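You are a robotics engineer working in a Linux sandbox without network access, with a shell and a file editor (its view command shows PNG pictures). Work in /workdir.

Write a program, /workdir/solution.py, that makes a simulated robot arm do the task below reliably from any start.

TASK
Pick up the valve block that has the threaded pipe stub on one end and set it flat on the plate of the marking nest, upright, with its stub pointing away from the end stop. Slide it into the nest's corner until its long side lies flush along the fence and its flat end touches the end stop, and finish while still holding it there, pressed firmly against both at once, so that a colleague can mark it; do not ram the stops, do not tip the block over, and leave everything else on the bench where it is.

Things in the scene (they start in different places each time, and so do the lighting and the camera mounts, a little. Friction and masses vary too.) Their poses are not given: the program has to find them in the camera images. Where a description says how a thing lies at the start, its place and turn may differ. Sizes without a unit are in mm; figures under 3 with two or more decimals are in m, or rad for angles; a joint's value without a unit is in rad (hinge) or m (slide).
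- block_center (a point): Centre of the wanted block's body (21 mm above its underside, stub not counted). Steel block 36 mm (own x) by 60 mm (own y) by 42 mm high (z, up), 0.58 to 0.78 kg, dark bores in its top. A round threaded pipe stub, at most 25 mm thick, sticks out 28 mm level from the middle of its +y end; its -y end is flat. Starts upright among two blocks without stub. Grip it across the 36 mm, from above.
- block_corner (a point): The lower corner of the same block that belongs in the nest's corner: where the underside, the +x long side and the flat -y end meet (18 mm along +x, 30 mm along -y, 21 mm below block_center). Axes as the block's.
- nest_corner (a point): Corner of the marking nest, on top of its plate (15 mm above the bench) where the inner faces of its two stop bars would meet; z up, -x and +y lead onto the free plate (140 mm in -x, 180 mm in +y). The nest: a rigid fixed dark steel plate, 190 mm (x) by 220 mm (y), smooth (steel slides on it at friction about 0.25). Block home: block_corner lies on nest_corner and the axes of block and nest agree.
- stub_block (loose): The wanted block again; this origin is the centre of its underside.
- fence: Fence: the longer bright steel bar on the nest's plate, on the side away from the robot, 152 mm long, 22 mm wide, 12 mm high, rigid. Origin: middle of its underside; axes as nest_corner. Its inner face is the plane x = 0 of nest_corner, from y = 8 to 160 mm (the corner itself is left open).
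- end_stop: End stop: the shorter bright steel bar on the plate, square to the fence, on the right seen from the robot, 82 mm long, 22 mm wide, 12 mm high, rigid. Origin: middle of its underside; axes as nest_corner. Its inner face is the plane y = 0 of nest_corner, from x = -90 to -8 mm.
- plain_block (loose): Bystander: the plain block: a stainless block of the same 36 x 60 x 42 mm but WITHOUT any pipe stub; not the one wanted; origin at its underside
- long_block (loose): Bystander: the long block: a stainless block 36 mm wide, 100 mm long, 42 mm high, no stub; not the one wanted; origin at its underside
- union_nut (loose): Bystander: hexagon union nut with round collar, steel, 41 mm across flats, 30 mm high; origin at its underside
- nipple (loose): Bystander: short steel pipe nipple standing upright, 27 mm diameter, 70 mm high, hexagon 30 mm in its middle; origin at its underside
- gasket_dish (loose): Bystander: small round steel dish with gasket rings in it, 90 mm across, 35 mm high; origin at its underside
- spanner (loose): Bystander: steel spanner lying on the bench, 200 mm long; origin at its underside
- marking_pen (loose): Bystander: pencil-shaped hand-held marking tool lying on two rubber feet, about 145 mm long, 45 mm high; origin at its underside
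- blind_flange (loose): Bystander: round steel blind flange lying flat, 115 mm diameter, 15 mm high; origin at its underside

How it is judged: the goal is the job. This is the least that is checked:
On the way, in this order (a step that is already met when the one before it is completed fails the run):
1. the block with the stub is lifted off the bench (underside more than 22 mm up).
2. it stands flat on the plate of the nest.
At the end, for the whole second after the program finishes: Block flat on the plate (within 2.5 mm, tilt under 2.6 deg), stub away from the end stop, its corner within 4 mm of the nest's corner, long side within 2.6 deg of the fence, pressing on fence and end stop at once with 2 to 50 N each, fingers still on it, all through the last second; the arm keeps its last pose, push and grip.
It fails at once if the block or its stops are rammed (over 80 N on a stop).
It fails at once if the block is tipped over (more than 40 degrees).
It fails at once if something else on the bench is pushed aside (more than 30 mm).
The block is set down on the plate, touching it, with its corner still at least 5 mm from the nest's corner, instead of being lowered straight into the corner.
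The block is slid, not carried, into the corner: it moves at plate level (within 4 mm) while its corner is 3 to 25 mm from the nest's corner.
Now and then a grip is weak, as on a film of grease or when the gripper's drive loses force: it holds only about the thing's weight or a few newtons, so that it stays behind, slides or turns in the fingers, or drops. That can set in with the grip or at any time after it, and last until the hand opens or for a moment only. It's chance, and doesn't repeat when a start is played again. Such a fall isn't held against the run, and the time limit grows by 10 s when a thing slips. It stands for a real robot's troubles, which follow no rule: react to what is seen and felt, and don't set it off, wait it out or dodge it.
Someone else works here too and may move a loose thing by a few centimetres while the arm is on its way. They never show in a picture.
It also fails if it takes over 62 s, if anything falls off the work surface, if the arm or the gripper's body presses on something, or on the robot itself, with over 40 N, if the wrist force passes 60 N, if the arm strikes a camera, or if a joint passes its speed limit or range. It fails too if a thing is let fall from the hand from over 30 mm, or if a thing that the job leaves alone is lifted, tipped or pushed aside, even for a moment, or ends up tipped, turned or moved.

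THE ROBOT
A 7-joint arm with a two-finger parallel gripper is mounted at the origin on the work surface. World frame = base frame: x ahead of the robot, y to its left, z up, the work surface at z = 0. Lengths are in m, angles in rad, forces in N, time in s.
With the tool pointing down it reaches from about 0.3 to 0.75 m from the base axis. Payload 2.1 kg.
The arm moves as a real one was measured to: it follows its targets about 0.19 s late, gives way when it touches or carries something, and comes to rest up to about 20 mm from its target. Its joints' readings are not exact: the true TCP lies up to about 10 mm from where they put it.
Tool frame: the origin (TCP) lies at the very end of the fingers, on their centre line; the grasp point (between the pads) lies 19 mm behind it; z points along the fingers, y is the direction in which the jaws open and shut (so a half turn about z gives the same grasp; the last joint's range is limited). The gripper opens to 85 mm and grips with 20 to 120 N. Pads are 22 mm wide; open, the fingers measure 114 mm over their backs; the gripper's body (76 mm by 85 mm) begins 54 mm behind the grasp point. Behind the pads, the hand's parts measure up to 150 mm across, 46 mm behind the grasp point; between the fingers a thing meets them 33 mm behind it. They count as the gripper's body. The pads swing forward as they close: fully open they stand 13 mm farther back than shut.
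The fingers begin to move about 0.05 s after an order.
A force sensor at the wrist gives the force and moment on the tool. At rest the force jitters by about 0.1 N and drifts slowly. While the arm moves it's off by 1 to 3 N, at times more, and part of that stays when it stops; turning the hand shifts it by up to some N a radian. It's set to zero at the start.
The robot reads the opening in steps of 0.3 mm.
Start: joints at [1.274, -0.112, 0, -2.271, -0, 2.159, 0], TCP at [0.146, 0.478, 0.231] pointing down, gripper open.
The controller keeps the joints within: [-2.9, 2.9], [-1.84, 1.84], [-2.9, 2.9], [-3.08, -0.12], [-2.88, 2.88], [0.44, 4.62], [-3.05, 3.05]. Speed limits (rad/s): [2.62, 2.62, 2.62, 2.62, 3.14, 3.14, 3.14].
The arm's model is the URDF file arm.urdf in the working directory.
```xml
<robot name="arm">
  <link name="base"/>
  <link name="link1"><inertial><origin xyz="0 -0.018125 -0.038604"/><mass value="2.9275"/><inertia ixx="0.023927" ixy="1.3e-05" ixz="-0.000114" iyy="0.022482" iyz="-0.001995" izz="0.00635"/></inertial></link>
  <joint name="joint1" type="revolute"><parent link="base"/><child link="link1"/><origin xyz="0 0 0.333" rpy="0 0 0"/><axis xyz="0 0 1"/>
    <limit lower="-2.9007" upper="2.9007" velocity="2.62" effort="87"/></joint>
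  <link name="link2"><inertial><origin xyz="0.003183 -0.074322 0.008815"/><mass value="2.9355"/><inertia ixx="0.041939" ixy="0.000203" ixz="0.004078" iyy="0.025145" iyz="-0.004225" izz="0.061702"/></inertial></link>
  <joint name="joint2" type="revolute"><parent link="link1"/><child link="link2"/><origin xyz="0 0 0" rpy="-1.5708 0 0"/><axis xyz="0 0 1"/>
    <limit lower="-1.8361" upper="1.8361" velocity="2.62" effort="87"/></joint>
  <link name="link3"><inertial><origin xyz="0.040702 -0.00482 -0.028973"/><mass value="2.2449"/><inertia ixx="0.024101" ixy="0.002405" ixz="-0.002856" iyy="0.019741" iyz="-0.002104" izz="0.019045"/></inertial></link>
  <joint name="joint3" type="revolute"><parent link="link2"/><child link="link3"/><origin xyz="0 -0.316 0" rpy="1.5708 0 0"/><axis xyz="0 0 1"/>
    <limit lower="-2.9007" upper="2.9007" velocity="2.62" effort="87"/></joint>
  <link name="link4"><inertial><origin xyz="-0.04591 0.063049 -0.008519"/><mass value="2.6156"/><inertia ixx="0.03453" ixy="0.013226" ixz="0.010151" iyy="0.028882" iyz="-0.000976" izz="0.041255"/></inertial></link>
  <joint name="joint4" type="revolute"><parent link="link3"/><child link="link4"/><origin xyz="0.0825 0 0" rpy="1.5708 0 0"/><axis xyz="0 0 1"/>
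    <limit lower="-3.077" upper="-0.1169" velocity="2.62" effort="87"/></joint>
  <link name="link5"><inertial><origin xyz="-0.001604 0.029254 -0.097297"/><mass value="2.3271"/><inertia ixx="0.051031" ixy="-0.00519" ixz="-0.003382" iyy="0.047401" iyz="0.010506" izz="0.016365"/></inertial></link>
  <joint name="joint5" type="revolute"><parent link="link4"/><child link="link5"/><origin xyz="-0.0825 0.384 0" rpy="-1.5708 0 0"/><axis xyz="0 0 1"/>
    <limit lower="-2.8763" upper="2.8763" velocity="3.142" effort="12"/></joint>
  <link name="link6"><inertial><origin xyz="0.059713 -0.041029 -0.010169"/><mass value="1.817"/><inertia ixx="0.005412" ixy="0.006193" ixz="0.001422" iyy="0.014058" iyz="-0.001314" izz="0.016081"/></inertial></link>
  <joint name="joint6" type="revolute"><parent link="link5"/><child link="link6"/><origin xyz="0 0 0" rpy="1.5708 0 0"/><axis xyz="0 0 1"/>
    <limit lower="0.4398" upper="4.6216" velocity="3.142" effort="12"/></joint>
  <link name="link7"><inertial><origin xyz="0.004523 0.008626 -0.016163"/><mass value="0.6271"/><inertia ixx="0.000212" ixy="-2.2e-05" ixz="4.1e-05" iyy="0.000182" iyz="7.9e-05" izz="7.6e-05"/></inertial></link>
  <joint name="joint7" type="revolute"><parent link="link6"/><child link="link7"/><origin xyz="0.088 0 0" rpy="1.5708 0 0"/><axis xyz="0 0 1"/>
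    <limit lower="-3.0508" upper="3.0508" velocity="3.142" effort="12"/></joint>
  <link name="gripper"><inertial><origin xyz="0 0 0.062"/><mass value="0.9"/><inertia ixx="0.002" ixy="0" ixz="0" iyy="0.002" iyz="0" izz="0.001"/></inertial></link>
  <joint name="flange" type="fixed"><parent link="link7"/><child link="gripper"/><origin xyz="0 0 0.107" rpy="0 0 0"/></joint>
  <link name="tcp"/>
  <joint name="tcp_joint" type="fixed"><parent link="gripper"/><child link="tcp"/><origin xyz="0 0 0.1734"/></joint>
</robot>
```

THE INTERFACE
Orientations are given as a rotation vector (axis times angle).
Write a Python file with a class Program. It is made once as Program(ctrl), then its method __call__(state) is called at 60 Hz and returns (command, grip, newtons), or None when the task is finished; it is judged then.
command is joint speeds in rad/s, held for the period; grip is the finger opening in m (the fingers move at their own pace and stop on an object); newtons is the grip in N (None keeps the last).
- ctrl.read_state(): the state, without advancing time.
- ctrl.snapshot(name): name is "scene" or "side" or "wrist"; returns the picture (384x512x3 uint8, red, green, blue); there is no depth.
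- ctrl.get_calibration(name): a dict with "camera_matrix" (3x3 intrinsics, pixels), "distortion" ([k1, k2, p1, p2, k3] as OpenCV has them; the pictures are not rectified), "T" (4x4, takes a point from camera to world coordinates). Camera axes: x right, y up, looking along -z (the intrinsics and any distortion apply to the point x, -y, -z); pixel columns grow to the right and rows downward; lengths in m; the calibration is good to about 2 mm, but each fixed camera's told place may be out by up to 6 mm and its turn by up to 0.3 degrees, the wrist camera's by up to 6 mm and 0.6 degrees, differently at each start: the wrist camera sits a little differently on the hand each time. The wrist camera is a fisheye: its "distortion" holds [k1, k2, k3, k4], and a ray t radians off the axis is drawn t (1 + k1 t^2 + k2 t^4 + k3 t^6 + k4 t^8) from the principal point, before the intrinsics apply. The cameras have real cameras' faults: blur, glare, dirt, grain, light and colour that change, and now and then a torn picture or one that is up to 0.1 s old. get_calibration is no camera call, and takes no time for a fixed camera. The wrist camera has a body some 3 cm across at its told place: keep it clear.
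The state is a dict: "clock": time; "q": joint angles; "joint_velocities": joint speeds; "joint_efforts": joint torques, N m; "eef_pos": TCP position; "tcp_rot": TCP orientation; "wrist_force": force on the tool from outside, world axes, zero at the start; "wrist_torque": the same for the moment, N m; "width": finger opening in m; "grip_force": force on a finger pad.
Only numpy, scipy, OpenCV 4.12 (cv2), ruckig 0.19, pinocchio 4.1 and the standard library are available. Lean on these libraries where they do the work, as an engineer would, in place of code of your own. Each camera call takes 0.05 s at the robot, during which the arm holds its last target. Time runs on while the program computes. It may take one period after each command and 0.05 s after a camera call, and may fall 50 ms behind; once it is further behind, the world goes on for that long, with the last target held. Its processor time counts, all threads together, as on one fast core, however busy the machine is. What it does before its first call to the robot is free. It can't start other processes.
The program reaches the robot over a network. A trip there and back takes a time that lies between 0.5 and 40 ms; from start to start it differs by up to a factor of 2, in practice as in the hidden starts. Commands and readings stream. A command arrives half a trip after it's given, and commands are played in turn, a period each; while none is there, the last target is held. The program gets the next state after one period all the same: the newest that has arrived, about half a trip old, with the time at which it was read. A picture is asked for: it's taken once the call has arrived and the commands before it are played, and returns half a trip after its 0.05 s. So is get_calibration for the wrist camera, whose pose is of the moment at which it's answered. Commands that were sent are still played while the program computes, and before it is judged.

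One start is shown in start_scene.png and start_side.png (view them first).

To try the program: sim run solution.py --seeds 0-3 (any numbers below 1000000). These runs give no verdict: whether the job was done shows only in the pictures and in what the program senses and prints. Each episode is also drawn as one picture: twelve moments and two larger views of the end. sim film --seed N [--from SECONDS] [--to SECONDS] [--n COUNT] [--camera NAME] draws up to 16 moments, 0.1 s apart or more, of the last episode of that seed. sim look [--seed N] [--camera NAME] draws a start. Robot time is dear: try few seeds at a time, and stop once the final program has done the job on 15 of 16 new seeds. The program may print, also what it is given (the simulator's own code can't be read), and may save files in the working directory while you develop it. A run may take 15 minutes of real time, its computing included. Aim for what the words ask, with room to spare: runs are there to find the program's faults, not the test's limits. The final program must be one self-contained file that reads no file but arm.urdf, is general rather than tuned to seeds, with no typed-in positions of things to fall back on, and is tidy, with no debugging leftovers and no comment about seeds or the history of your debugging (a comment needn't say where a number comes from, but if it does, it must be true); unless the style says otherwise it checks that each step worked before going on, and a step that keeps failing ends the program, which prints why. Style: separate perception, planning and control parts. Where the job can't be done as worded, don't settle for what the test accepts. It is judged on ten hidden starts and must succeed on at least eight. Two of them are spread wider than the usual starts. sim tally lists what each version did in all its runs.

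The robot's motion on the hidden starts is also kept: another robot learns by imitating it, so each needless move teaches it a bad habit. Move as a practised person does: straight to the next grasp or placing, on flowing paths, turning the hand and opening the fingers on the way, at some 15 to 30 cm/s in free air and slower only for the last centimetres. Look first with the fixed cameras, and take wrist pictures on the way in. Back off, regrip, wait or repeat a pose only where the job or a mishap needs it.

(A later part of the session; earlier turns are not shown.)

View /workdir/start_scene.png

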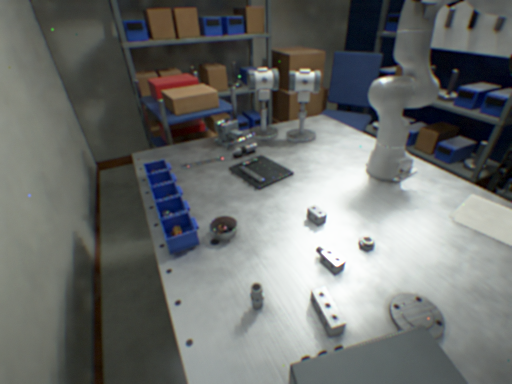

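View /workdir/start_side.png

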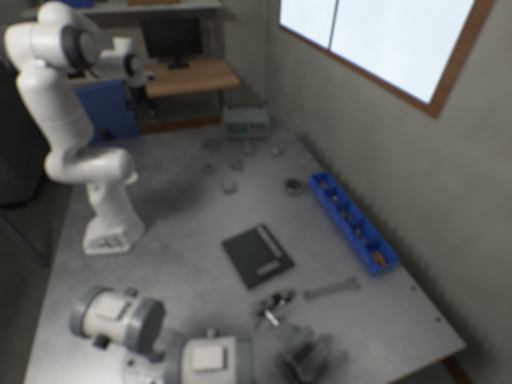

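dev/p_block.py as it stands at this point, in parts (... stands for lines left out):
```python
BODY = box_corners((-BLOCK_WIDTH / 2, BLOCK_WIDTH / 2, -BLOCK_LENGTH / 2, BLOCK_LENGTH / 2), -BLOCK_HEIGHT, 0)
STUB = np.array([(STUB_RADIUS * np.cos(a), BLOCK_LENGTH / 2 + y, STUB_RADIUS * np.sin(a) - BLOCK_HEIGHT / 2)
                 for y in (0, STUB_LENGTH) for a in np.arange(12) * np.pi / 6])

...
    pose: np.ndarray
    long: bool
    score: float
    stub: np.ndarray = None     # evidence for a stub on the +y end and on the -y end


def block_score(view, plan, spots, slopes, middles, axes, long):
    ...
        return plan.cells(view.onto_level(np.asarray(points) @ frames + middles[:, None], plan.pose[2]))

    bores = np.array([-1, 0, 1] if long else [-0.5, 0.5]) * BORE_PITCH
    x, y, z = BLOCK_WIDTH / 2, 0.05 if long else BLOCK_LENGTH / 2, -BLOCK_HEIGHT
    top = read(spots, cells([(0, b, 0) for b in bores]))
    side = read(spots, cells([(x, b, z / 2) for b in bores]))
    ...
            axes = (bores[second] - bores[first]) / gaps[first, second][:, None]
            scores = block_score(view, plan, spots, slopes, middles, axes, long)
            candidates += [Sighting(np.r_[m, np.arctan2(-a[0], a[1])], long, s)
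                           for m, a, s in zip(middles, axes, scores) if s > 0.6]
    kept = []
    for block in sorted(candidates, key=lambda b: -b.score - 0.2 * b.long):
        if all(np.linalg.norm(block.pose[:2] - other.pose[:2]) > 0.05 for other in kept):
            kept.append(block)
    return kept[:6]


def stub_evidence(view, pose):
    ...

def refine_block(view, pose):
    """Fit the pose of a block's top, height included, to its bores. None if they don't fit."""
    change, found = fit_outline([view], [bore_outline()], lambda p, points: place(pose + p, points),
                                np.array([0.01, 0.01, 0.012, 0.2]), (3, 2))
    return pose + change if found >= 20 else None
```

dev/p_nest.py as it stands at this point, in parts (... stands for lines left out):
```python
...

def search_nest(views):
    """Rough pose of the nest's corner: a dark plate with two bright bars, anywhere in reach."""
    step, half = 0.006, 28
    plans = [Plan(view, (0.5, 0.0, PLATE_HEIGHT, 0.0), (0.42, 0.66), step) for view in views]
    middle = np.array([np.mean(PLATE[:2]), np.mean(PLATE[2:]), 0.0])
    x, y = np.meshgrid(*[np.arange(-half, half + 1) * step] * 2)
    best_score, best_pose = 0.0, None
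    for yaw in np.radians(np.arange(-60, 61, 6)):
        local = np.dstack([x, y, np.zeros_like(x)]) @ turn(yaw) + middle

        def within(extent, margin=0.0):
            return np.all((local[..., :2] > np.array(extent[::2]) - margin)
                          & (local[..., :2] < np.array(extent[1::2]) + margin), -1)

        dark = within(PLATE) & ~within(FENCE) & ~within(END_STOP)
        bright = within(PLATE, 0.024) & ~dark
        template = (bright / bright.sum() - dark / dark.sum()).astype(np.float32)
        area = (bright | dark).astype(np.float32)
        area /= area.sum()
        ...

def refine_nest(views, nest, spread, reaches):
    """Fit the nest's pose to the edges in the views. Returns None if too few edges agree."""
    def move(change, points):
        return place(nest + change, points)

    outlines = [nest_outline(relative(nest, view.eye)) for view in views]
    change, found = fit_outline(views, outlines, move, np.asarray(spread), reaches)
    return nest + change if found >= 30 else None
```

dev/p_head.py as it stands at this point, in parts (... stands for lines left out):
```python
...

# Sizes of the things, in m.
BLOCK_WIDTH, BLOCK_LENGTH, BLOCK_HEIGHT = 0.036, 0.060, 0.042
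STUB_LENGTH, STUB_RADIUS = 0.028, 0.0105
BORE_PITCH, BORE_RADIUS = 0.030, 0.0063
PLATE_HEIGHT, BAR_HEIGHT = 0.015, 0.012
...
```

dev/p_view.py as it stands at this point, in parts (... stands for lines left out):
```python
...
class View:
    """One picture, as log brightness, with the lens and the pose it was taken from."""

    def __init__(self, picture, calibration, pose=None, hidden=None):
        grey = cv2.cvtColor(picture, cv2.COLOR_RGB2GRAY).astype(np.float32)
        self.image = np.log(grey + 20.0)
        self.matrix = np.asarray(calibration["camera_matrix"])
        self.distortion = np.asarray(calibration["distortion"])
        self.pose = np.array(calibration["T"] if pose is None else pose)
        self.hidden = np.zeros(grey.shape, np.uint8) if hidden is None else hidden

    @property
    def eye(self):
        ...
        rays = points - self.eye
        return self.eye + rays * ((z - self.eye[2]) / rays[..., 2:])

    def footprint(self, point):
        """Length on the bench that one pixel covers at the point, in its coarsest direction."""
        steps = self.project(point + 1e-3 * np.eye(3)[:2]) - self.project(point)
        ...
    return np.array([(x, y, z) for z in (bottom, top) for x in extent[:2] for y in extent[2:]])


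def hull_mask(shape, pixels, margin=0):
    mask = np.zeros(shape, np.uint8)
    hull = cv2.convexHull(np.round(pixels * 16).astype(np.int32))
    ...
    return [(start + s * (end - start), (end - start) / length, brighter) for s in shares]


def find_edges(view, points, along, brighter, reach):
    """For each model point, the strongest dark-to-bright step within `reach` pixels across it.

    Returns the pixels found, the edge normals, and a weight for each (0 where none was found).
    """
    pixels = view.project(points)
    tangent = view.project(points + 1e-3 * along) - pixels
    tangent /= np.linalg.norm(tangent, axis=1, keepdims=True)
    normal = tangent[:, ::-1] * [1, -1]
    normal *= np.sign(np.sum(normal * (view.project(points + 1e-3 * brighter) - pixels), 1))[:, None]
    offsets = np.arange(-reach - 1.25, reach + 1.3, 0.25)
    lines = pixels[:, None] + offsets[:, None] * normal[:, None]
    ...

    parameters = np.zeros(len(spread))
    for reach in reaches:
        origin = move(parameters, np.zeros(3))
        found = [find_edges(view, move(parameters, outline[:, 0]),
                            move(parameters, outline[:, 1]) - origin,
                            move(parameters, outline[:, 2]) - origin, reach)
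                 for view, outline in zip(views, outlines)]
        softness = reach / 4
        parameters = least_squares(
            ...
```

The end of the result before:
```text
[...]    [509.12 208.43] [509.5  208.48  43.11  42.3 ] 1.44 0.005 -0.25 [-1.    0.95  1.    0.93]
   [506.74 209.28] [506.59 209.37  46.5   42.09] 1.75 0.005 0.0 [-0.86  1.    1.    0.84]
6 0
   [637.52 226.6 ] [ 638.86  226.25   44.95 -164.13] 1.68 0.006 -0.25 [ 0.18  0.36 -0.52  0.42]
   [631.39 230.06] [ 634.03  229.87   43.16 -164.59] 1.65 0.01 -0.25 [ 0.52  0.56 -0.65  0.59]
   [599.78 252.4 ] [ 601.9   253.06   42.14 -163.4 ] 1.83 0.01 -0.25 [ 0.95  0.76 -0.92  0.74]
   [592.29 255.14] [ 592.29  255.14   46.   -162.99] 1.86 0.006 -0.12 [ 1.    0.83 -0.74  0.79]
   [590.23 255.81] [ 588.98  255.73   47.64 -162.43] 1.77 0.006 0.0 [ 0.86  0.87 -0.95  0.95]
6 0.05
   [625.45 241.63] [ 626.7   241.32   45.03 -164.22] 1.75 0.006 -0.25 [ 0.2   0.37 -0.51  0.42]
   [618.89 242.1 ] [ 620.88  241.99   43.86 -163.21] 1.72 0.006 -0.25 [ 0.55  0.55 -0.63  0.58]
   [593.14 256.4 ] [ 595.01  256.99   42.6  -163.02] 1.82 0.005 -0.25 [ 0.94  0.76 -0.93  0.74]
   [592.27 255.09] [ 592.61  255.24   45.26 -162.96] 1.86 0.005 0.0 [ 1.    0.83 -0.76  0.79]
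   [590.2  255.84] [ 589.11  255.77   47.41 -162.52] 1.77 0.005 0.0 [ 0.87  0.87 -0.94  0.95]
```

```bash
cd /workdir/dev; python - <<'E'
s=open('p_block.py').read()
s=s.replace('''    change, found = fit_outline([view], [bore_outline()], lambda p, points: place(pose + p, points),
                                np.array([0.01, 0.01, 0.012, 0.2]), (3, 2))
    return pose + change if found >= 20 else None''','''    def move(change, points):
        # Glare shrinks or swells the bores, so their radius is left free.
        bores = np.sign(points[..., 1:2]) * [0, BORE_PITCH / 2, 0]
        return place(pose + change[:4], points + change[4] * (points - bores))

    change, found = fit_outline([view], [bore_outline()], move, np.array([0.02, 0.02, 0.02, 0.3, 0.3]), (3, 2))
    return pose + change[:4] if found >= 20 else None''')
s=s.replace('''    kept = []
    for block in sorted(candidates, key=lambda b: -b.score - 0.2 * b.long):
        if all(np.linalg.norm(block.pose[:2] - other.pose[:2]) > 0.05 for other in kept):
            kept.append(block)
    return kept[:6]''','''    kept, taken = [], np.zeros(contrast.shape, np.uint8)
    for block in sorted(candidates, key=lambda b: -b.score - 0.2 * b.long):
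        if not read(taken, plan.cells(block.pose[None, None, :3])).any():
            kept.append(block)
            corners = place(block.pose, body_corners(block.long))
            taken |= hull_mask(taken.shape, plan.cells(view.onto_level(corners, plan.pose[2])), 0.012 / step)
    return kept[:5]''')
s=s.replace("if s > 0.6]","if s > 0.85]")
s=s.replace('''    stub: np.ndarray = None     # evidence for a stub on the +y end and on the -y end
''','')
s=s.replace('''BODY = box_corners((-BLOCK_WIDTH / 2, BLOCK_WIDTH / 2, -BLOCK_LENGTH / 2, BLOCK_LENGTH / 2), -BLOCK_HEIGHT, 0)
''','''def body_corners(long=False):
    """Corners of a block's body, about the middle of its top."""
    x, y = BLOCK_WIDTH / 2, (LONG_BLOCK_LENGTH if long else BLOCK_LENGTH) / 2
    return box_corners((-x, x, -y, y), -BLOCK_HEIGHT, 0)


BODY = body_corners()
''')
s=s.replace("x, y, z = BLOCK_WIDTH / 2, 0.05 if long else BLOCK_LENGTH / 2, -BLOCK_HEIGHT","x, y, z = body_corners(long)[3]")
open('p_block.py','w').write(s)
s=open('p_head.py').read().replace("STUB_LENGTH, STUB_RADIUS =","LONG_BLOCK_LENGTH = 0.100\nSTUB_LENGTH, STUB_RADIUS =")
open('p_head.py','w').write(s)
E
cat > p_scene.py <<'E'
def bore_pixels(view, pose):
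    """Where the two bores of a block that is about at `pose` appear. None if they are not seen."""
    fitted = refine_block(view, pose)
    if fitted is None:
        return None
    return view.project(place(fitted, [(0, -BORE_PITCH / 2, 0), (0, BORE_PITCH / 2, 0)]))


class Block:
    """What all the pictures so far say about one block."""

    def __init__(self, pose):
        self.pose = pose.copy()
        self.support = {False: 0.0, True: 0.0}      # for being a short block, and a long one
        self.stub = np.zeros(2)                     # for a stub on the +y end, and on the -y end

    @property
    def long(self):
        return self.support[True] > self.support[False]

    @property
    def merit(self):
        """How likely this is the wanted block."""
        return self.stub.max() + min(self.support[False] - self.support[True], 0.4)

    def aligned(self, pose):
        """The same pose, or its half turn, whichever is nearer to this block's."""
        return np.r_[pose[:3], self.pose[3] + wrap(2 * (pose[3] - self.pose[3])) / 2]

    def add(self, view, sighting, gain):
        pose = self.aligned(sighting.pose)
        clarity = min(1.0, 0.003 / view.footprint(pose[:3]))
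        self.support[sighting.long] += clarity * (sighting.score - 0.9)
        if not sighting.long:
            for end in (0, 1):
                evidence, weight = stub_evidence(view, pose + [0, 0, 0, end * np.pi])
                self.stub[end] += evidence * weight
        self.pose += gain * (view.undo_delay(pose, self.pose) - self.pose)
        if self.stub[1] > self.stub[0]:
            self.stub = self.stub[::-1].copy()
            self.pose[3] = wrap(self.pose[3] + np.pi)


class Scene:
    """The nest and the blocks, as the cameras have shown them."""

    def __init__(self):
        self.nest = None
        self.blocks = []

    def wanted(self):
        short = [block for block in self.blocks if not block.long]
        return max(short, key=lambda block: block.merit, default=None)

    def find_nest(self, views):
        rough = search_nest(views)
        if rough is not None:
            self.nest = refine_nest(views, rough, (0.02, 0.02, 0.0005, 0.1), (5, 3, 2))

    def over_plate(self, point, margin=0.0):
        return within(PLATE, relative(self.nest, point), margin)

    def update_blocks(self, view, middle, half_size, gain):
        """Take in the blocks that a view shows about `middle`. Returns those that were seen."""
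        seen = []
        for sighting in find_blocks(view, middle, half_size):
            if middle[2] < BLOCK_HEIGHT + PLATE_HEIGHT / 2 + self.nest[2] - PLATE_HEIGHT \
                    and self.over_plate(sighting.pose[:3], -0.01):
                continue

            def distance(block):
                offset = view.undo_delay(block.aligned(sighting.pose), block.pose) - block.pose
                return np.linalg.norm(offset[:2]) + 0.03 * abs(offset[3])

            block = min((b for b in self.blocks if b not in seen), key=distance, default=None)
            if block is None or distance(block) > 0.06:
                block = Block(sighting.pose)
                self.blocks.append(block)
            block.add(view, sighting, gain)
            seen.append(block)
        for block in self.blocks:
            if block not in seen and view.shows(block.pose[:3]) \
                    and np.all(abs(block.pose[:2] - middle[:2]) < np.array(half_size) - 0.03):
                block.support[False] -= 0.3 * min(1.0, 0.003 / view.footprint(block.pose[:3]))
                block.stub *= 0.7
        return seen


class Cameras:
    """Takes pictures and gives each the pose that the camera had at the time."""

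    EXPOSURE_AGE, EXTRA_AGE = 0.05, 0.1

    def __init__(self, ctrl, arm):
        self.ctrl, self.arm = ctrl, arm
        self.lens = self.mount = None

    def snapshot(self, name):
        picture = self.ctrl.snapshot(name)
        self.arm.update(self.ctrl.read_state())
        return picture

    def fixed(self, name):
        return View(self.snapshot(name), self.ctrl.get_calibration(name))

    def calibrate_wrist(self):
        """With the arm at rest and the hand open: find the camera's place. Returns the view."""
        self.lens = self.ctrl.get_calibration("wrist")
        picture = self.snapshot("wrist")
        told = np.linalg.inv(self.arm.tool_at(self.arm.now)) @ self.lens["T"]
        self.mount = calibrate_mount(View(picture, self.lens, told))
        return None if self.mount is None else self.posed(picture)

    def wrist(self):
        return self.posed(self.snapshot("wrist"))

    def posed(self, picture):
        view = View(picture, self.lens, self.mount)
        view.hidden = hand_mask(view, self.arm.opening)
        taken = self.arm.now - self.EXPOSURE_AGE
        view.tool = self.arm.tool_at(taken)
        view.pose = view.tool @ self.mount
        view.oldest_pose = self.arm.tool_at(taken - self.EXTRA_AGE) @ self.mount
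        return view
E
python - <<'E'
s=open('p_view.py').read()
s=s.replace("pose=None, hidden=None):","pose=None):")
s=s.replace('''        self.hidden = np.zeros(grey.shape, np.uint8) if hidden is None else hidden
''','''        self.oldest_pose = self.pose        # the pose, should the picture be as stale as can be
        self.tool = None                    # for a wrist view, the hand's pose
        self.hidden = np.zeros(grey.shape, np.uint8)
''')
s=s.replace('''    def footprint(self''','''    def shows(self, point):
        return bool(self.sample(self.project(point)[None, None])[1].all())

    def undo_delay(self, pose, expected):
        """Take out of a pose seen here what a stale picture would explain of its surprise."""
        motion = self.oldest_pose @ np.linalg.inv(self.pose)
        eye, ray = self.oldest_pose[:3, 3], motion[:3, :3] @ (pose[:3] - self.eye)
        shift = np.r_[eye + ray * (pose[2] - eye[2]) / ray[2] - pose[:3], np.arctan2(motion[1, 0], motion[0, 0])]
        weighted = shift * [1, 1, 0, 0.01]
        return pose + shift * np.clip(weighted @ (expected - pose) / (weighted @ shift + 0.008 ** 2), 0, 1)

    def footprint(self''')
s=s.replace('''def hull_mask(''','''def within(extent, points, margin=0.0):
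    xy = points[..., :2]
    return np.all((xy > np.array(extent[::2]) - margin) & (xy < np.array(extent[1::2]) + margin), -1)


def hull_mask(''')
s=s.replace('''        origin = move(parameters, np.zeros(3))
        found = [find_edges(view, move(parameters, outline[:, 0]),
                            move(parameters, outline[:, 1]) - origin,
                            move(parameters, outline[:, 2]) - origin, reach)
                 for view, outline in zip(views, outlines)]''','''        found = [find_edges(view, *(move(parameters, outline[:, 0] + step)
                                    for step in (0, 1e-3 * outline[:, 1], 1e-3 * outline[:, 2])), reach)
                 for view, outline in zip(views, outlines)]''')
s=s.replace("def find_edges(view, points, along, brighter, reach):","def find_edges(view, points, ahead, brighter, reach):")
s=s.replace("view.project(points + 1e-3 * along)","view.project(ahead)").replace("view.project(points + 1e-3 * brighter)","view.project(brighter)")
s=s.replace('''    Returns the pixels found,''','''    `ahead` and `brighter` hold points a little along each edge and a little to its brighter side.
    Returns the pixels found,''')
open('p_view.py','w').write(s)
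s=open('p_nest.py').read()
s=s.replace('''
        def within(extent, margin=0.0):
            return np.all((local[..., :2] > np.array(extent[::2]) - margin)
                          & (local[..., :2] < np.array(extent[1::2]) + margin), -1)

        dark = within(PLATE) & ~within(FENCE) & ~within(END_STOP)
        bright = within(PLATE, 0.024) & ~dark''','''        dark = within(PLATE, local) & ~within(FENCE, local) & ~within(END_STOP, local)
        bright = within(PLATE, local, 0.024) & ~dark''')
s=s.replace("step, half = 0.006, 28","step, half = 0.008, 21").replace("np.arange(-60, 61, 6)","np.arange(-56, 57, 7)")
open('p_nest.py','w').write(s)
E
cat > p_plan.py <<'E'
# ----------------------------------------------------------------------------------------------
# Planning
# ----------------------------------------------------------------------------------------------
# A hand pose is (x, y, z, yaw) of the TCP, pointing down, with the tool's x axis along the yaw.

GRIP_POINT = np.array([0.0, 0.003, 0.018 - BLOCK_HEIGHT])   # about the block's top: above its centre
                                                            # of mass, the fingertips clear of the bars
HOME = np.array([-BLOCK_WIDTH / 2, BLOCK_LENGTH / 2, BLOCK_HEIGHT])     # the top, about the nest's corner
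SET_DOWN = HOME + [-0.022, 0.026, 0.0]
CARRY_LIFT = 0.080          # clears the tallest loose thing
USUAL_OPENING, LEAST_OPENING = 0.058, 0.045
WRIST_TURN_LIMIT = 2.85


def block_in_nest(nest, spot):
    return np.r_[place(nest, spot), nest[3]]


def hand_for(block, grip):
    """Hand pose that holds a block at `block`, given the hand's pose in the block's frame."""
    return np.r_[place(block, grip[:3]), block[3] + grip[3]]


def block_for(hand, grip):
    """Pose of the block that a hand at `hand` holds."""
    yaw = hand[3] - grip[3]
    return np.r_[hand[:3] - turn(yaw) @ grip[:3], yaw]


def grip_of(hand, block):
    return np.r_[relative(block, hand[:3]), wrap(hand[3] - block[3])]


def reachable_yaws(hand):
    """The yaws, whole turns apart, at which the last joint can give this hand pose."""
    bearing = np.arctan2(hand[1], hand[0])
    yaw = bearing + wrap(hand[3] - bearing)
    return [yaw] if abs(yaw - bearing) < WRIST_TURN_LIMIT else []


def choose_grasp(block, nest, yaw_now):
    """Of the two grasps a half turn apart, the one with the least turning up to the nest."""
    options = []
    for half_turn in (np.pi / 2, -np.pi / 2):
        grip = np.r_[GRIP_POINT, half_turn]
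        grasp, home = hand_for(block, grip), hand_for(block_in_nest(nest, HOME), grip)
        options += [(abs(first - yaw_now) + abs(last - first), np.r_[grasp[:3], first])
                    for first in reachable_yaws(grasp) for last in reachable_yaws(home)]
    if not options:
        raise Failure("the wrist cannot turn far enough for this block and nest")
    return min(options, key=lambda option: option[0])[1]


def nest_hand(nest, spot, grip):
    hand = hand_for(block_in_nest(nest, spot), grip)
    bearing = np.arctan2(hand[1], hand[0])
    return np.r_[hand[:3], bearing + wrap(hand[3] - bearing)]


def choose_opening(block, others):
    """Finger opening that leaves equal room to the block and to the nearest other block."""
    room = np.inf
    for other in others:
        ring = body_corners(other.long)[[4, 6, 7, 5, 4]]
        if other.long or other.support[False] > 0.3:
            points = relative(block.pose, place(other.pose, np.linspace(ring[:-1], ring[1:], 20).reshape(-1, 3)))
            beside = abs(points[:, 1] - GRIP_POINT[1]) < PAD_WIDTH / 2 + 0.006
            room = min(room, abs(points[beside, 0]).min(initial=np.inf))
    return float(np.clip(BLOCK_WIDTH / 2 + room - FINGER_THICKNESS, LEAST_OPENING, USUAL_OPENING))


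class Profile:
    """Jerk-limited motion of a few coordinates that can be given a new goal at any time."""

    def __init__(self, position):
        self.generator = Ruckig(len(position))
        self.hold(position)

    def hold(self, position):
        self.goal, self.trajectory, self.start, self.end = np.array(position, float), None, 0.0, -np.inf

    def at(self, time):
        """Rows of position, velocity and acceleration."""
        if self.trajectory is None:
            return np.array([self.goal, 0 * self.goal, 0 * self.goal])
        return np.array(self.trajectory.at_time(max(time - self.start, 0.0)))

    def go(self, now, goal, speed, acceleration, duration=0.0, end_speed=0.0):
        request = InputParameter(len(goal))
        request.current_position, request.current_velocity, request.current_acceleration = self.at(now).tolist()
        request.target_position = list(goal)
        request.target_velocity = [end_speed] * len(goal)
        request.max_velocity, request.max_acceleration = list(speed), list(acceleration)
        request.max_jerk = [6.0 * a for a in acceleration]
        request.synchronization = Synchronization.Phase
        request.minimum_duration = duration if duration > 0 else None
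        self.trajectory = Trajectory(len(goal))
        self.generator.calculate(request, self.trajectory)
        self.goal, self.start, self.end = np.array(goal, float), now, now + self.trajectory.duration


class Path:
    """The hand's reference. Level travel and height run side by side, which rounds the corners."""

    def __init__(self, hand):
        self.level, self.height = Profile(hand[[0, 1, 3]]), Profile(hand[[2]])

    def hold(self, hand):
        self.level.hold(hand[[0, 1, 3]])
        self.height.hold(hand[[2]])

    def at(self, time):
        return np.hstack([self.level.at(time), self.height.at(time)])[:, [0, 1, 3, 2]]

    def travel(self, now, hand, speed=0.28, acceleration=0.7, duration=0.0):
        way = abs(hand[:2] - self.level.at(now)[0, :2])
        share = np.maximum(way / (np.linalg.norm(way) + 1e-9), 0.5)
        self.level.go(now, hand[[0, 1, 3]], np.r_[speed * share, 1.7],
                      np.r_[acceleration * share, 6 * acceleration], duration)

    def steer(self, now, hand):
        """Correct the goal of a travel that is under way, keeping its timing if possible."""
        self.travel(now, hand, acceleration=1.0, duration=max(self.level.end - now, 0.35))

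    def stop(self, now):
        position, velocity, _ = self.at(now)
        self.travel(now, position + 0.2 * velocity, acceleration=1.2)
        self.rise_to(now, position[2] + 0.1 * velocity[2])

    def rise_to(self, now, z, speed=0.2, duration=0.0, end_speed=0.0):
        self.height.go(now, [z], [speed], [0.8], duration, end_speed)
E
cat > p_ctrl.py <<'E'
# ----------------------------------------------------------------------------------------------
# Control
# ----------------------------------------------------------------------------------------------

class Arm:
    """Makes the soft arm follow a path, or press, by placing its joint targets.

    The arm acts as springs and dampers, in the joints and at the flange, toward its targets. The
    torque that is needed is turned into a lead of the targets through that stiffness.
    """

    JOINT_STIFFNESS = np.array([40.0, 30.0, 50.0, 25.0, 35.0, 25.0, 10.0])
    JOINT_DAMPING = np.array([5.0, 6.5, 5.0, 5.5, 3.0, 2.0, 1.0])
    JOINT_FRICTION = np.array([0.7, 1.1, 0.6, 0.8, 0.3, 0.3, 0.5])
    FLANGE_STIFFNESS = np.repeat([400.0, 15.0], 3)
    FLANGE_DAMPING = np.repeat([36.0, 2.0], 3)
    DELAY = 0.085
    SPEED_LIMIT = 0.85 * np.array([2.62, 2.62, 2.62, 2.62, 3.14, 3.14, 3.14])
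    PROPORTIONAL = np.array([250.0, 250.0, 400.0, 12.0, 12.0, 12.0])
    INTEGRAL = np.array([900.0, 900.0, 1500.0, 70.0, 70.0, 70.0])
    TRIM_LIMIT = np.repeat([12.0, 3.0], 3)

    def __init__(self):
        self.model = pin.buildModelFromUrdf("arm.urdf")
        self.data = self.model.createData()
        self.tcp, self.flange = self.model.getFrameId("tcp"), self.model.getFrameId("gripper")
        self.states, self.references = deque(maxlen=90), deque(maxlen=30)
        self.path = self.target = self.posture = self.wanted = None
        self.trim = np.zeros(6)         # integral action, as a wrench at the TCP
        self.load = np.zeros(3)         # force that the hand is to exert: weight carried, and push
        self.seat = None                # a Seat while the block is being pressed
        self.grip = (FULLY_OPEN, 20.0)

    def update(self, state):
        if self.states and state["clock"] <= self.now:
            return
        self.states.append(state)
        if self.path is None:
            self.target, self.posture, self.wanted = (np.array(state["q"]) for _ in range(3))
            self.path = Path(self.hand)

    @property
    def now(self):
        return self.states[-1]["clock"]

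    @property
    def opening(self):
        return self.states[-1]["width"]

    @property
    def hand(self):
        state = self.states[-1]
        return hand_pose(pin.SE3(pin.exp3(np.asarray(state["tcp_rot"])), np.asarray(state["eef_pos"])).homogeneous)

    def recent(self, key, span, until=0.0):
        """Readings from the `span` seconds that ended `until` seconds ago."""
        end = self.now - until
        past = [state for state in self.states if state["clock"] <= end] or [self.states[0]]
        return np.array([state[key] for state in past if state["clock"] >= past[-1]["clock"] - span])

    def wrench(self, span=0.04, until=0.0):
        """Mean force on the tool, and moment about the flange."""
        return np.r_[self.recent("wrist_force", span, until).mean(0), self.recent("wrist_torque", span, until).mean(0)]

    def tool_at(self, time):
        clocks, q, speeds = ([state[key] for state in self.states] for key in ("clock", "q", "joint_velocities"))
        if len(clocks) > 1:
            q = [CubicHermiteSpline(clocks, q, speeds)(np.clip(time, clocks[0], clocks[-1]))]
        return self.frame(q[-1], self.tcp).homogeneous

    def frame(self, q, frame):
        pin.framesForwardKinematics(self.model, self.data, q)
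        return self.data.oMf[frame].copy()

    def jacobian(self, q, frame):
        return pin.computeFrameJacobian(self.model, self.data, q, frame, pin.LOCAL_WORLD_ALIGNED).copy()

    def pose_error(self, hand, q):
        tool = self.frame(q, self.tcp)
        return np.r_[hand[:3] - tool.translation, pin.log3(turn(hand[3]) @ np.diag([1.0, -1.0, -1.0]) @ tool.rotation.T)]

    def command(self):
        """Joint speeds for this period."""
        reference = self.path.at(self.now)
        # The third joint stays at zero, which settles the arm's spare freedom.
        for _ in range(2):
            jacobian = self.jacobian(self.posture, self.tcp)
            inverse = np.linalg.inv(np.vstack([jacobian, np.eye(7)[2]]))
            self.posture = self.posture + inverse @ np.r_[self.pose_error(reference[0], self.posture), -self.posture[2]]
        speed, acceleration = (inverse @ np.r_[row[:3], 0, 0, row[3], 0] for row in reference[1:])

        self.references.append(np.r_[self.now, reference[0]])
        past = np.array(self.references)
        due = np.array([np.interp(self.now - self.DELAY, past[:, 0], column) for column in past.T[1:]])
        q = np.asarray(self.states[-1]["q"])
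        error = self.pose_error(due, q)
        if self.seat is None:
            rate = self.INTEGRAL * error / (1 + (np.linalg.norm(reference[1] * [1, 1, 1, 0.2]) / 0.12) ** 2)
        else:
            error, rate = self.seat.feedback(self, error)
        self.trim = np.clip(self.trim + rate * DT, -self.TRIM_LIMIT, self.TRIM_LIMIT)
        wrench = self.PROPORTIONAL * error + self.trim + np.r_[self.load, np.cross([0, 0, -0.018], self.load)]

        flange = self.jacobian(q, self.flange)
        stiffness = np.diag(self.JOINT_STIFFNESS) + flange.T @ (self.FLANGE_STIFFNESS[:, None] * flange)
        damping = np.diag(self.JOINT_DAMPING) + flange.T @ (self.FLANGE_DAMPING[:, None] * flange)
        inertia = pin.rnea(self.model, self.data, self.posture, speed, acceleration).copy()
        inertia -= pin.computeGeneralizedGravity(self.model, self.data, self.posture)
        torque = inertia + damping @ speed + self.JOINT_FRICTION * np.tanh(speed / 0.03) + jacobian.T @ wrench
        wanted = self.posture + np.linalg.solve(stiffness, torque)

        # After a picture the targets are behind; they catch up over a few periods.
        elapsed = past[-1, 0] - past[-2, 0] if len(past) > 1 else DT
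        step = (wanted - self.wanted) * DT / max(elapsed, DT)
        step += 0.3 * (wanted - self.target - step)
        step /= max(1.0, np.max(abs(step) / (self.SPEED_LIMIT * DT)))
        self.wanted, self.target = wanted, self.target + step
        return step / DT


def hand_pose(tool):
    """Hand pose of a tool frame, its yaw within a half turn of the arm's bearing."""
    bearing = np.arctan2(tool[1, 3], tool[0, 3])
    return np.r_[tool[:3, 3], bearing + wrap(np.arctan2(tool[1, 0], tool[0, 0]) - bearing)]


class Seat:
    """Force control of the block on the plate: chosen axes of the nest press, the others follow
    the path, and the hand yields to moments so that the block lies flat and flush."""

    FORCE_GAIN, MOMENT_GAIN, UPRIGHT_GAIN = 2.0, 4.0, np.array([20.0, 20.0, 10.0])

    def __init__(self, nest, grip, zero):
        self.axes, self.grip, self.zero = turn(nest[3]), grip, zero
        self.pressing = np.array([False, False, True])
        self.push = np.zeros(3)         # force wanted from the block on the nest, in the nest's axes

    def felt(self, arm, span=0.04):
        """Force of the block on the nest, in the nest's axes, and the moment about its underside."""
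        wrench = arm.wrench(span) - self.zero
        underside = block_for(arm.hand, self.grip)[:3] - [0, 0, BLOCK_HEIGHT]
        lever = arm.frame(np.asarray(arm.states[-1]["q"]), arm.flange).translation - underside
        return -wrench[:3] @ self.axes, wrench[3:] + np.cross(lever, wrench[:3])

    def feedback(self, arm, error):
        """The pose error that is still to be corrected, and the rate of the integral action."""
        force, moment = self.felt(arm)
        offset = self.axes @ (error[:3] @ self.axes * ~self.pressing)
        force_rate = self.axes @ (self.FORCE_GAIN * (self.push - force) * self.pressing)
        return np.r_[offset, error[3:]], np.r_[arm.INTEGRAL[:3] * offset + force_rate,
                                               self.UPRIGHT_GAIN * error[3:] + self.MOMENT_GAIN * moment]
E
cat > p_job.py <<'E'
# ----------------------------------------------------------------------------------------------
# The job
# ----------------------------------------------------------------------------------------------

GRIP_FORCE = 110.0
USUAL_WEIGHT, LEAST_WEIGHT = 6.7, 4.0
STOP_FORCE, PLATE_FORCE, PLATE_FRICTION = 16.0, 14.0, 0.25
ATTEMPTS = 5


class Program:
    """Runs the job's steps. Each is a generator that yields once per control period."""

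    def __init__(self, ctrl):
        cv2.setNumThreads(1)
        self.arm = Arm()
        self.cameras = Cameras(ctrl, self.arm)
        self.scene = Scene()
        self.block = None           # the wanted block
        self.grip = None            # the hand's pose in the frame of the held block
        self.bores = None           # where the held block's bores appeared when it was gripped
        self.unloaded = None        # wrist reading of the empty hand
        self.weight = USUAL_WEIGHT
        self.steps = self.job()

    def __call__(self, state):
        self.arm.update(state)
        try:
            next(self.steps)
        except StopIteration:
            return None
        except Failure as failure:
            print(f"Giving up at {self.arm.now:.1f} s: {failure}.")
            return None
        return (self.arm.command(), *self.arm.grip)

    def job(self):
        yield from self.survey()
        for _ in range(ATTEMPTS):
            try:
                yield from self.reach()
                yield from self.close_hand()
                if self.lies_ready():
                    zero = self.unloaded - [0, 0, self.weight, 0, 0, 0]
                else:
                    yield from self.lift()
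                    yield from self.carry()
                    zero = yield from self.set_down()
                yield from self.slide_home(zero)
                return
            except Mishap as mishap:
                print(f"At {self.arm.now:.1f} s {mishap}; trying again.")
                yield from self.let_go()
        raise Failure(f"the block was not seated in {ATTEMPTS} attempts")

    def wait(self, seconds):
        end = self.arm.now + seconds
        while self.arm.now < end:
            yield

    def survey(self):
        """Find the nest and the blocks before moving."""
        scene = self.scene
        for _ in range(ATTEMPTS):
            views = [self.cameras.fixed("scene"), self.cameras.fixed("side")]
            wrist = self.cameras.calibrate_wrist()
            scene.find_nest(views)
            if scene.nest is None or wrist is None:
                problem = "the nest was not found" if scene.nest is None else "the wrist camera does not see the pads"
            else:
                scene.update_blocks(views[0], np.r_[WORKSPACE[0], BLOCK_HEIGHT], WORKSPACE[1], gain=1.0)
                scene.update_blocks(wrist, np.r_[WORKSPACE[0], BLOCK_HEIGHT], WORKSPACE[1], gain=0.15)
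                self.block, problem = scene.wanted(), "no short block was found"
                if self.block is not None:
                    return
            yield
        raise Failure(problem)

    def aim(self):
        """Head for the block that now looks most like the wanted one. Returns the grasp pose."""
        arm, path, block = self.arm, self.arm.path, self.block
        position, velocity, _ = path.at(arm.now)
        grasp = choose_grasp(block.pose, self.scene.nest, position[3] + 0.3 * velocity[3])
        if path.level.end > arm.now or np.linalg.norm(grasp[:2] - position[:2]) < 0.02:
            path.steer(arm.now, grasp)
        else:
            path.travel(arm.now, grasp)
        others = [other for other in self.scene.blocks if other is not block]
        arm.grip = (choose_opening(block, others), GRIP_FORCE)
        return grasp

    def reach(self):
        """Go down around the block in one movement, steered by wrist pictures on the way."""
        arm, path, scene = self.arm, self.arm.path, self.scene
        for _ in range(8):
            self.aim()
            distance = np.linalg.norm(path.level.goal[:2] - arm.hand[:2])
            clearance = 0.020 if distance < 0.05 or arm.hand[2] > 0.12 else 0.050
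            path.rise_to(arm.now, self.block.pose[2] + clearance,
                         duration=path.level.end - arm.now + 0.3 if arm.hand[2] > 0.1 else 0.0)
            ahead = max(lead for lead in (1.2, 0.6, -np.inf) if lead < path.level.end - arm.now - 0.2)
            while arm.now < path.level.end - max(ahead, 0.0) or arm.hand[2] < self.block.pose[2] + 0.012:
                yield
            view, expected = self.cameras.wrist(), self.block.pose.copy()
            seen = scene.update_blocks(view, expected[:3], (0.24, 0.24), gain=0.7)
            self.block = scene.wanted() or self.block
            if ahead > 0 or self.block not in seen or self.block.stub[0] < 0.5:
                continue
            fitted = refine_block(view, view.undo_delay(self.block.pose, self.block.pose))
            if fitted is None:
                continue
            self.block.pose = fitted
            change = fitted - expected
            if np.linalg.norm(change[:2]) < 0.012 and abs(wrap(change[3])) < 0.12:
                yield from self.descend()
                return
        raise Failure("the block with the stub could not be made out from close by")

    def descend(self):
        arm, path, block = self.arm, self.arm.path, self.block
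        grasp = self.aim()
        path.rise_to(arm.now, grasp[2], speed=0.10)
        free, checked = arm.wrench(0.15), False
        while arm.now < max(path.height.end, path.level.end) + 0.03:
            if not checked and arm.hand[2] < block.pose[2] + 0.018:
                checked = True
                fitted = refine_block(self.cameras.wrist(), block.pose)
                if fitted is None:
                    raise Mishap("the block was no longer where it had been seen")
                # While the hand goes down, a stale picture can only show the block too low.
                block.pose = np.r_[fitted[:2], max(fitted[2], block.pose[2]), fitted[3]]
                grasp = self.aim()
                path.rise_to(arm.now, grasp[2], speed=0.10)
            if np.linalg.norm((arm.wrench() - free)[:3]) > 7.0:
                raise Mishap("a finger met something on the way down")
            yield

    def close_hand(self):
        arm = self.arm
        self.unloaded = arm.wrench(0.05)
        arm.grip = (BLOCK_WIDTH / 2, GRIP_FORCE)
        start = arm.now
        while arm.now < start + 0.2 or np.ptp(arm.recent("width", 0.08)) > 0.0004 and arm.now < start + 1.0:
            yield
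        if abs(arm.opening - BLOCK_WIDTH) > 0.004:
            raise Mishap(f"the fingers closed to {1000 * arm.opening:.0f} mm")
        view = self.cameras.wrist()
        hand = hand_pose(view.tool)
        expected = grip_of(hand, self.block.pose)
        expected[0], expected[3] = 0.0, np.copysign(np.pi / 2, expected[3])
        fitted = refine_block(view, block_for(hand, expected))
        if fitted is None:
            raise Mishap("the block was not seen between the fingers")
        self.block.pose = fitted
        grip = np.r_[grip_of(hand, fitted)[:3], expected[3]]
        if abs(grip[1] - GRIP_POINT[1]) > 0.012 or not -0.004 < grip[2] - GRIP_POINT[2] < 0.008:
            raise Mishap("the grip was off its mark")
        self.grip, self.bores = grip, bore_pixels(view, fitted)

    def lies_ready(self):
        """Whether the gripped block already stands on the plate, turned so that it can slide home."""
        nest = self.scene.nest
        spot = relative(nest, self.block.pose[:3]) - HOME
        return (-0.08 < spot[0] < 0.006 and -0.006 < spot[1] < 0.09 and abs(spot[2]) < 0.006
                and abs(wrap(self.block.pose[3] - nest[3])) < 0.1)

    def carried(self, span=0.1):
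        return self.unloaded[2] - self.arm.wrench(span)[2]

    def check_held(self):
        """Follow the held block, and notice when it has left the fingers."""
        if self.arm.opening < BLOCK_WIDTH - 0.005:
            self.grip = None
            raise Mishap("the block slipped out of the fingers")
        self.block.pose = block_for(self.arm.hand, self.grip)

    def slippage(self, view):
        """How far, in pixels, the held block has moved in the fingers."""
        bores = bore_pixels(view, block_for(hand_pose(view.tool), self.grip))
        return np.inf if bores is None else np.linalg.norm(bores - self.bores, axis=1).max()

    def lift(self):
        arm, start, rest = self.arm, self.arm.now, self.block.pose.copy()
        if not self.scene.over_plate(rest[:3], 0.03):
            self.scene.nest[2] = rest[2] - BLOCK_HEIGHT + PLATE_HEIGHT
        low = arm.hand[2]
        arm.path.rise_to(arm.now, low + CARRY_LIFT)
        while arm.hand[2] < low + 0.025:
            arm.load = np.array([0.0, 0.0, self.weight * min(1.0, (arm.now - start) / 0.12)])
            if arm.now > start + 1.5 or arm.opening < BLOCK_WIDTH - 0.005:
                break
            yield
        if arm.hand[2] < low + 0.025 or self.carried(0.06) < LEAST_WEIGHT:
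            self.grip = None
            raise Mishap("the block stayed behind")

    def carry(self):
        """Over to the nest and down toward the plate, looking at the nest on the way in."""
        arm, path, scene = self.arm, self.arm.path, self.scene
        spot = nest_hand(scene.nest, SET_DOWN, self.grip)
        path.travel(arm.now, spot)
        lowering = False
        while arm.now < path.level.end:
            if not lowering and np.linalg.norm(path.at(arm.now)[0, :2] - spot[:2]) < 0.07:
                lowering = True
                path.rise_to(arm.now, spot[2] + 0.018, duration=path.level.end - arm.now + 0.35)
            self.check_held()
            yield
        for _ in range(3):
            view = self.cameras.wrist()
            self.slipped = self.slippage(view)
            if self.look_at_nest(view):
                return
            yield
        raise Failure("the wrist camera does not find the nest where the fixed cameras saw it")

    def look_at_nest(self, view):
        held = place(block_for(hand_pose(view.tool), self.grip), np.vstack([BODY, STUB]))
        view.hidden |= hull_mask(view.hidden.shape, view.project(held[:len(BODY)]), 2)
        view.hidden |= hull_mask(view.hidden.shape, view.project(held[len(BODY):]), 2)
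        nest = refine_nest([view], self.scene.nest, (0.015, 0.015, 0.001, 0.04), (12, 6, 3, 2))
        if nest is not None:
            self.scene.nest = nest
        return nest is not None

    def set_down(self):
        """Lower until the plate takes the weight. Returns the wrist reading of the hanging block."""
        arm, path = self.arm, self.arm.path
        spot = nest_hand(self.scene.nest, SET_DOWN, self.grip)
        path.steer(arm.now, spot)
        path.rise_to(arm.now, spot[2] + 0.007, speed=0.1, end_speed=-0.025)
        hanging = arm.wrench(0.4)[2]
        while arm.wrench()[2] < hanging + 3.0:
            self.check_held()
            if arm.hand[2] < spot[2] - 0.012:
                raise Mishap("the plate was not felt")
            yield
        zero = arm.wrench(0.15, until=0.12)
        self.weight = float(np.clip(arm.load[2], 5.5, 8.0))
        path.height.hold([arm.hand[2]])
        if self.slipped > 1.5 or arm.hand[2] > spot[2] + 0.008:
            raise Mishap("the block had moved in the fingers")
        return zero

    def slide_home(self, zero):
        """Slide the block along the plate into the corner, then press it against both stops."""
        arm, path, nest = self.arm, self.arm.path, self.scene.nest
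        seat = arm.seat = Seat(nest, self.grip, zero)
        home = nest_hand(nest, HOME, self.grip)
        toward = np.array([1.0, -1.0])
        start, level, carried = arm.now, arm.hand[2], arm.load[2]
        way = (home - arm.hand)[:3] @ seat.axes
        drag = PLATE_FRICTION * PLATE_FORCE * way[:2] / (np.linalg.norm(way[:2]) + 0.003)

        def ramp(since, duration):
            share = np.clip((arm.now - since) / duration, 0, 1)
            return share * share * (3 - 2 * share)

        def press(sideways):
            down = ramp(start, 0.3)
            seat.push = np.r_[sideways, -PLATE_FORCE * down]
            arm.load = seat.axes @ seat.push + [0, 0, carried + (self.weight - carried) * down]
            self.check_held()
            beyond = toward * ((arm.hand - home)[:3] @ seat.axes)[:2]
            if beyond.max() > 0.007 or arm.hand[2] < level - 0.005:
                raise Mishap("the fingers slid on the block")

        while arm.now < start + 0.12:
            press(np.zeros(2))
            yield
        path.travel(arm.now, home, speed=0.04, acceleration=0.2)
        while arm.now < path.level.end and np.max(toward * seat.felt(arm)[0][:2]) < STOP_FORCE:
            press(drag * ramp(start + 0.12, 0.2))
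            yield
        seat.pressing[:2], arrived, steady = True, arm.now, arm.now
        while arm.now < steady + 0.3:
            press(drag + (toward * STOP_FORCE - drag) * ramp(arrived, 0.6))
            if np.any(abs(toward * seat.felt(arm, 0.1)[0][:2] - STOP_FORCE) > 2.5) \
                    or np.ptp(arm.recent("eef_pos", 0.2), axis=0).max() > 0.0004:
                steady = arm.now
            if arm.now > arrived + 4.0:
                raise Mishap("the push on the stops did not settle")
            yield
        view = self.cameras.wrist()
        if self.slippage(view) > 2.5:
            raise Mishap("the block had moved in the fingers")
        self.look_at_nest(view)
        gap = relative(self.scene.nest, self.block.pose[:3]) - HOME
        skew = wrap(self.block.pose[3] - self.scene.nest[3])
        if np.linalg.norm(gap[:2]) > 0.005 or abs(skew) > np.radians(2.5):
            raise Mishap("the block stuck short of the corner")
        force = seat.felt(arm, 0.2)[0]
        print(f"Seated at {arm.now:.1f} s, pushing {force[0]:.0f} N on the fence and {-force[1]:.0f} N on the "
              f"end stop; seen {1000 * np.linalg.norm(gap[:2]):.1f} mm and {abs(np.degrees(skew)):.1f} deg from home.")

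    def let_go(self):
        """After a mishap: stop, take the push off, open, and expect the block below the hand."""
        arm, path, scene = self.arm, self.arm.path, self.scene
        if arm.seat is None:
            path.stop(arm.now)
        else:
            path.hold(arm.hand)
            arm.seat, arm.trim = None, np.zeros(6)
        arm.load = np.zeros(3)
        if self.grip is not None:
            yield from self.wait(0.25)
        arm.grip, self.grip = (USUAL_OPENING, GRIP_FORCE), None
        yield from self.wait(0.3)
        ground = scene.nest[2] - (0.0 if scene.over_plate(self.block.pose[:3]) else PLATE_HEIGHT)
        self.block.pose[2] = ground + BLOCK_HEIGHT
E
python - <<'E'
s=open('p_head.py').read()
s=s.replace('''

def wrap(''','''WORKSPACE = np.array([0.5, 0.0]), (0.3, 0.6)        # middle and half size of the bench in reach


class Mishap(Exception):
    """A step went wrong in a way that gripping afresh can mend."""


class Failure(Exception):
    """The job cannot be done."""


def wrap(''',1)
s='''"""Seat the valve block with the pipe stub in the marking nest's corner and hold it there.

Perception finds the nest by its edges, the blocks by their bores and the stub by its texture.
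Planning gives grasps and flowing paths. Control follows them with the soft arm and presses by
force. The job at the end of the file strings these together and checks every step.
"""
'''+s
open('p_head.py','w').write(s)
E
cat > build.sh <<'E'
cd /workdir/dev; python - <<'P'
open('../solution.py','w').write('\n\n\n'.join(open(f'p_{n}.py').read().strip('\n') for n in ('head','view','nest','block','scene','plan','ctrl','job'))+'\n')
P
E
cat > logged.py <<'E'
import sys, types, pickle, time, hashlib
S=types.ModuleType('sol'); sys.modules['sol']=S; exec(compile(open('/workdir/solution.py').read(),'solution.py','exec'),S.__dict__)
import numpy as np
class Tap:
    def __init__(s,c): s.c=c; s.pics=[]; s.cal={}
    def read_state(s): return s.c.read_state()
    def get_calibration(s,n): s.cal[n]=s.c.get_calibration(n); return s.cal[n]
    def snapshot(s,n):
        im=s.c.snapshot(n); s.pics.append(dict(name=n,im=im,st=s.c.read_state(),phase=s.phase())); return im
class Program(S.Program):
    def __init__(s,ctrl):
        s.tap=Tap(ctrl); s.tap.phase=lambda:sys._getframe(2).f_back.f_back.f_code.co_name; super().__init__(s.tap); s.log=[]
    def phase(s):
        g=s.steps
        while getattr(g,'gi_yieldfrom',None) is not None and g.gi_yieldfrom.__name__!='wait': g=g.gi_yieldfrom
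        return g.__name__
    def __call__(s,st):
        n=len(s.tap.pics); t0=time.process_time()
        try: r=super().__call__(st)
        except Exception:
            import traceback; traceback.print_exc(file=sys.stdout); r=None
        a=s.arm; cpu=time.process_time()-t0
        if len(s.tap.pics)>n:
            s.tap.pics[-1].update(blocks=[(b.pose.copy(),dict(b.support),b.stub.copy(),b is s.block) for b in s.scene.blocks],nest=None if s.scene.nest is None else s.scene.nest.copy(),cpu=cpu,grip=s.grip,slipped=getattr(s,'slipped',None))
        s.log.append(dict(a.states[-1],ref=a.path.at(a.now),hand=a.hand,trim=a.trim.copy(),load=a.load.copy(),qt=a.target.copy(),cmd=np.zeros(7) if r is None else r[0],phase=s.phase(),felt=np.zeros(6) if a.seat is None else np.r_[a.seat.felt(a)],cpu=cpu))
        if r is None:
            key=hashlib.md5(s.tap.cal['scene']['T'].round(4).tobytes()).hexdigest()[:6]; print('KEY',key)
            pickle.dump(dict(log=s.log,pics=s.tap.pics,cal=s.tap.cal,mount=s.cameras.mount),open(f'/workdir/dev/data/run_{key}.pkl','wb'))
        return r
E
cat > go.sh <<'E'
cd /workdir; sh dev/build.sh; sim run dev/logged.py --seeds $1 > dev/last.txt; python - <<'P'
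import re,os
seed=None
for l in open('/workdir/dev/last.txt'):
    m=re.match(r'seed (\d+):',l)
    if m: seed=m[1]
    m=re.search(r'KEY (\w+)',l)
    if m: os.replace(f'/workdir/dev/data/run_{m[1]}.pkl',f'/workdir/dev/data/r_{seed}.pkl')
    elif 'printed:' not in l: print(l.rstrip().replace(" (forces smoothed over 0.04 s; joint_speed as a share of its limit)",''))
P
E
cat > pl.py <<'E'
import sys
from util import *
np.set_printoptions(precision=1,suppress=True,linewidth=200)
d=pickle.load(open(f'/workdir/dev/data/r_{sys.argv[1]}.pkl','rb')); L=d['log']
if len(sys.argv)>2: L=[l for l in L if float(sys.argv[2])<=l['clock']<=float(sys.argv[3])]
g=lambda k:np.array([l[k] for l in L]); t=g('clock')
from scipy.spatial.transform import Rotation as Ro
ref=np.array([np.interp(t-.085,t,c) for c in g('ref')[:,0].T]).T; h=g('hand')
tilt=np.degrees(Ro.from_rotvec(g('tcp_rot')).as_matrix()[:,:2,2])
v=np.gradient(h,t+np.arange(len(t))*1e-9,axis=0)
plot('a',t,[('pos err mm',np.clip(1e3*(h-ref)[:,:3],-15,15)),('tilt x,y, yaw err deg',np.c_[tilt,np.degrees(h-ref)[:,3]]),('v, yawrate/10',v*[1,1,1,.1]),('z mm, width mm',np.c_[np.minimum(h[:,2],.12),g('width')]*1e3),('F',g('wrist_force')),('felt M',g('felt')[:,3:]),('gripF',g('grip_force')),('cmd',g('cmd'))],H=190)
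ph=g('phase'); print([(str(ph[i]),round(float(t[i]),2)) for i in range(len(t)) if i==0 or ph[i]!=ph[i-1]])
U=np.array([1e3,1e3,1e3,57.3])
for p in d['pics']:
    if 'blocks' in p:
        print('%.2f'%p['st']['clock'],p['phase'],'cpu %.3f'%p['cpu'],'nest',p['nest']*U,'grip',None if p['grip'] is None else p['grip']*U,'slip',p['slipped'])
        for b in p['blocks']:
            if b[3] or p['phase'] in('survey','reach','calibrate_wrist'): print('     ','*' if b[3] else ' ',b[0]*U,'%.2f %.2f'%(b[1][False],b[1][True]),'stub %.2f %.2f'%tuple(b[2]))
print('cpu median',np.median(g('cpu')))
E
sh go.sh 0; python pl.py 0
```

```text
seed 0: ran (13.42 s, 0.23 s of it while the program computed)
  peaks: {'wrist_N': 24.21, 'joint_speed': 0.43}
    At 7.6 s the block had moved in the fingers; trying again.
    Seated at 12.1 s, pushing 16 N on the fence and 17 N on the end stop; seen 1.7 mm and 0.8 deg from home.
seed 0 drawn, picture: /workdir/pics/film_24_0.png
1 run
[('reach', 0.21), ('descend', 3.01), ('close_hand', 4.04), ('lift', 4.42), ('carry', 4.89), ('set_down', 7.01), ('let_go', 7.59), ('reach', 8.14), ('descend', 8.84), ('close_hand', 9.46), ('slide_home', 9.84), ('job', 12.11)]
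0.21 survey cpu 0.419 nest [ 542.3 -319.8   15.   -19.5] grip None slip None
        [519.9 316.7  42.  145.8] 0.00 1.07 stub 0.00 0.00
      * [647.5 138.2  42.   54.7] 0.53 0.00 stub -0.01 -0.37
        [439.  111.3  42.  132.1] 0.71 0.00 stub -0.45 -0.75
        [631.2 593.2  42.  -66. ] 0.01 0.00 stub 0.03 -0.30
1.81 reach cpu 0.030 nest [ 542.3 -319.8   15.   -19.5] grip None slip None
        [525.4 326.   42.  147. ] 0.00 1.72 stub 0.00 0.00
      * [655.8 142.5  42.   53.5] 1.06 0.00 stub 0.76 -0.61
        [442.8 118.9  42.  130.7] 1.42 0.00 stub -1.37 -1.60
        [631.2 593.2  42.  -66. ] 0.01 0.00 stub 0.03 -0.30
        [ 766.    90.9   42.  -136.9] 0.01 0.00 stub -0.13 -0.29
2.41 reach cpu 0.026 nest [ 542.3 -319.8   15.   -19.5] grip None slip None
        [525.4 326.   42.  147. ] 0.00 1.72 stub 0.00 0.00
      * [657.6 144.5  42.   55.3] 1.72 0.00 stub 1.76 -1.26
        [443.8 118.4  42.  130.6] 2.14 0.00 stub -1.97 -2.60
        [631.2 593.2  42.  -66. ] 0.01 0.00 stub 0.03 -0.30
        [ 760.8   80.3   42.  -120.2] 0.06 0.00 stub -0.56 -1.04
3.01 reach cpu 0.042 nest [ 542.3 -319.8   15.   -19.5] grip None slip None
        [525.4 326.   42.  147. ] 0.00 1.72 stub 0.00 0.00
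      * [655.1 139.7  45.4  55. ] 1.71 0.00 stub 2.48 -2.04
        [443.8 118.4  42.  130.6] 2.14 0.00 stub -1.97 -2.60
        [631.2 593.2  42.  -66. ] 0.01 0.00 stub 0.03 -0.30
        [763.5  73.3  42.   56. ] 0.17 0.00 stub -1.25 -1.28
        [863.8 -73.   42.   35.2] 0.13 0.00 stub 0.10 -0.08
        [ 824.1  -78.3   42.  -140.9] -0.05 0.00 stub 0.03 -0.63
3.62 descend cpu 0.023 nest [ 542.3 -319.8   15.   -19.5] grip None slip None
      * [655.5 139.6  45.4  55.5] 1.71 0.00 stub 2.48 -2.04
4.42 close_hand cpu 0.030 nest [ 542.3 -319.8   18.9  -19.5] grip [  0.3   1.3 -24.8  90. ] slip None
      * [654.1 140.6  45.9  55.8] 1.71 0.00 stub 2.48 -2.04
7.01 carry cpu 0.041 nest [ 556.1 -320.5   19.2  -17.7] grip [  0.3   1.3 -24.8  90. ] slip 2.1385427931474714
      * [ 521.2 -255.2   97.4  -20.1] 1.71 0.00 stub 2.48 -2.04
8.84 descend cpu 0.065 nest [ 556.1 -320.5   19.2  -17.7] grip None slip 2.1385427931474714
      * [ 535.4 -258.5   67.5  -18.2] 2.61 0.00 stub 3.03 -2.78
9.84 close_hand cpu 0.030 nest [ 556.1 -320.5   19.2  -17.7] grip [  0.    3.1 -17.7  90. ] slip 2.1385427931474714
      * [ 536.2 -257.4   60.4  -17.9] 2.61 0.00 stub 3.03 -2.78
12.11 slide_home cpu 0.037 nest [ 555.2 -320.9   18.9  -17.5] grip [  0.    3.1 -17.7  90. ] slip 2.1385427931474714
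      * [ 546.3 -288.3   61.2  -18.3] 2.61 0.00 stub 3.03 -2.78
cpu median 0.0
```

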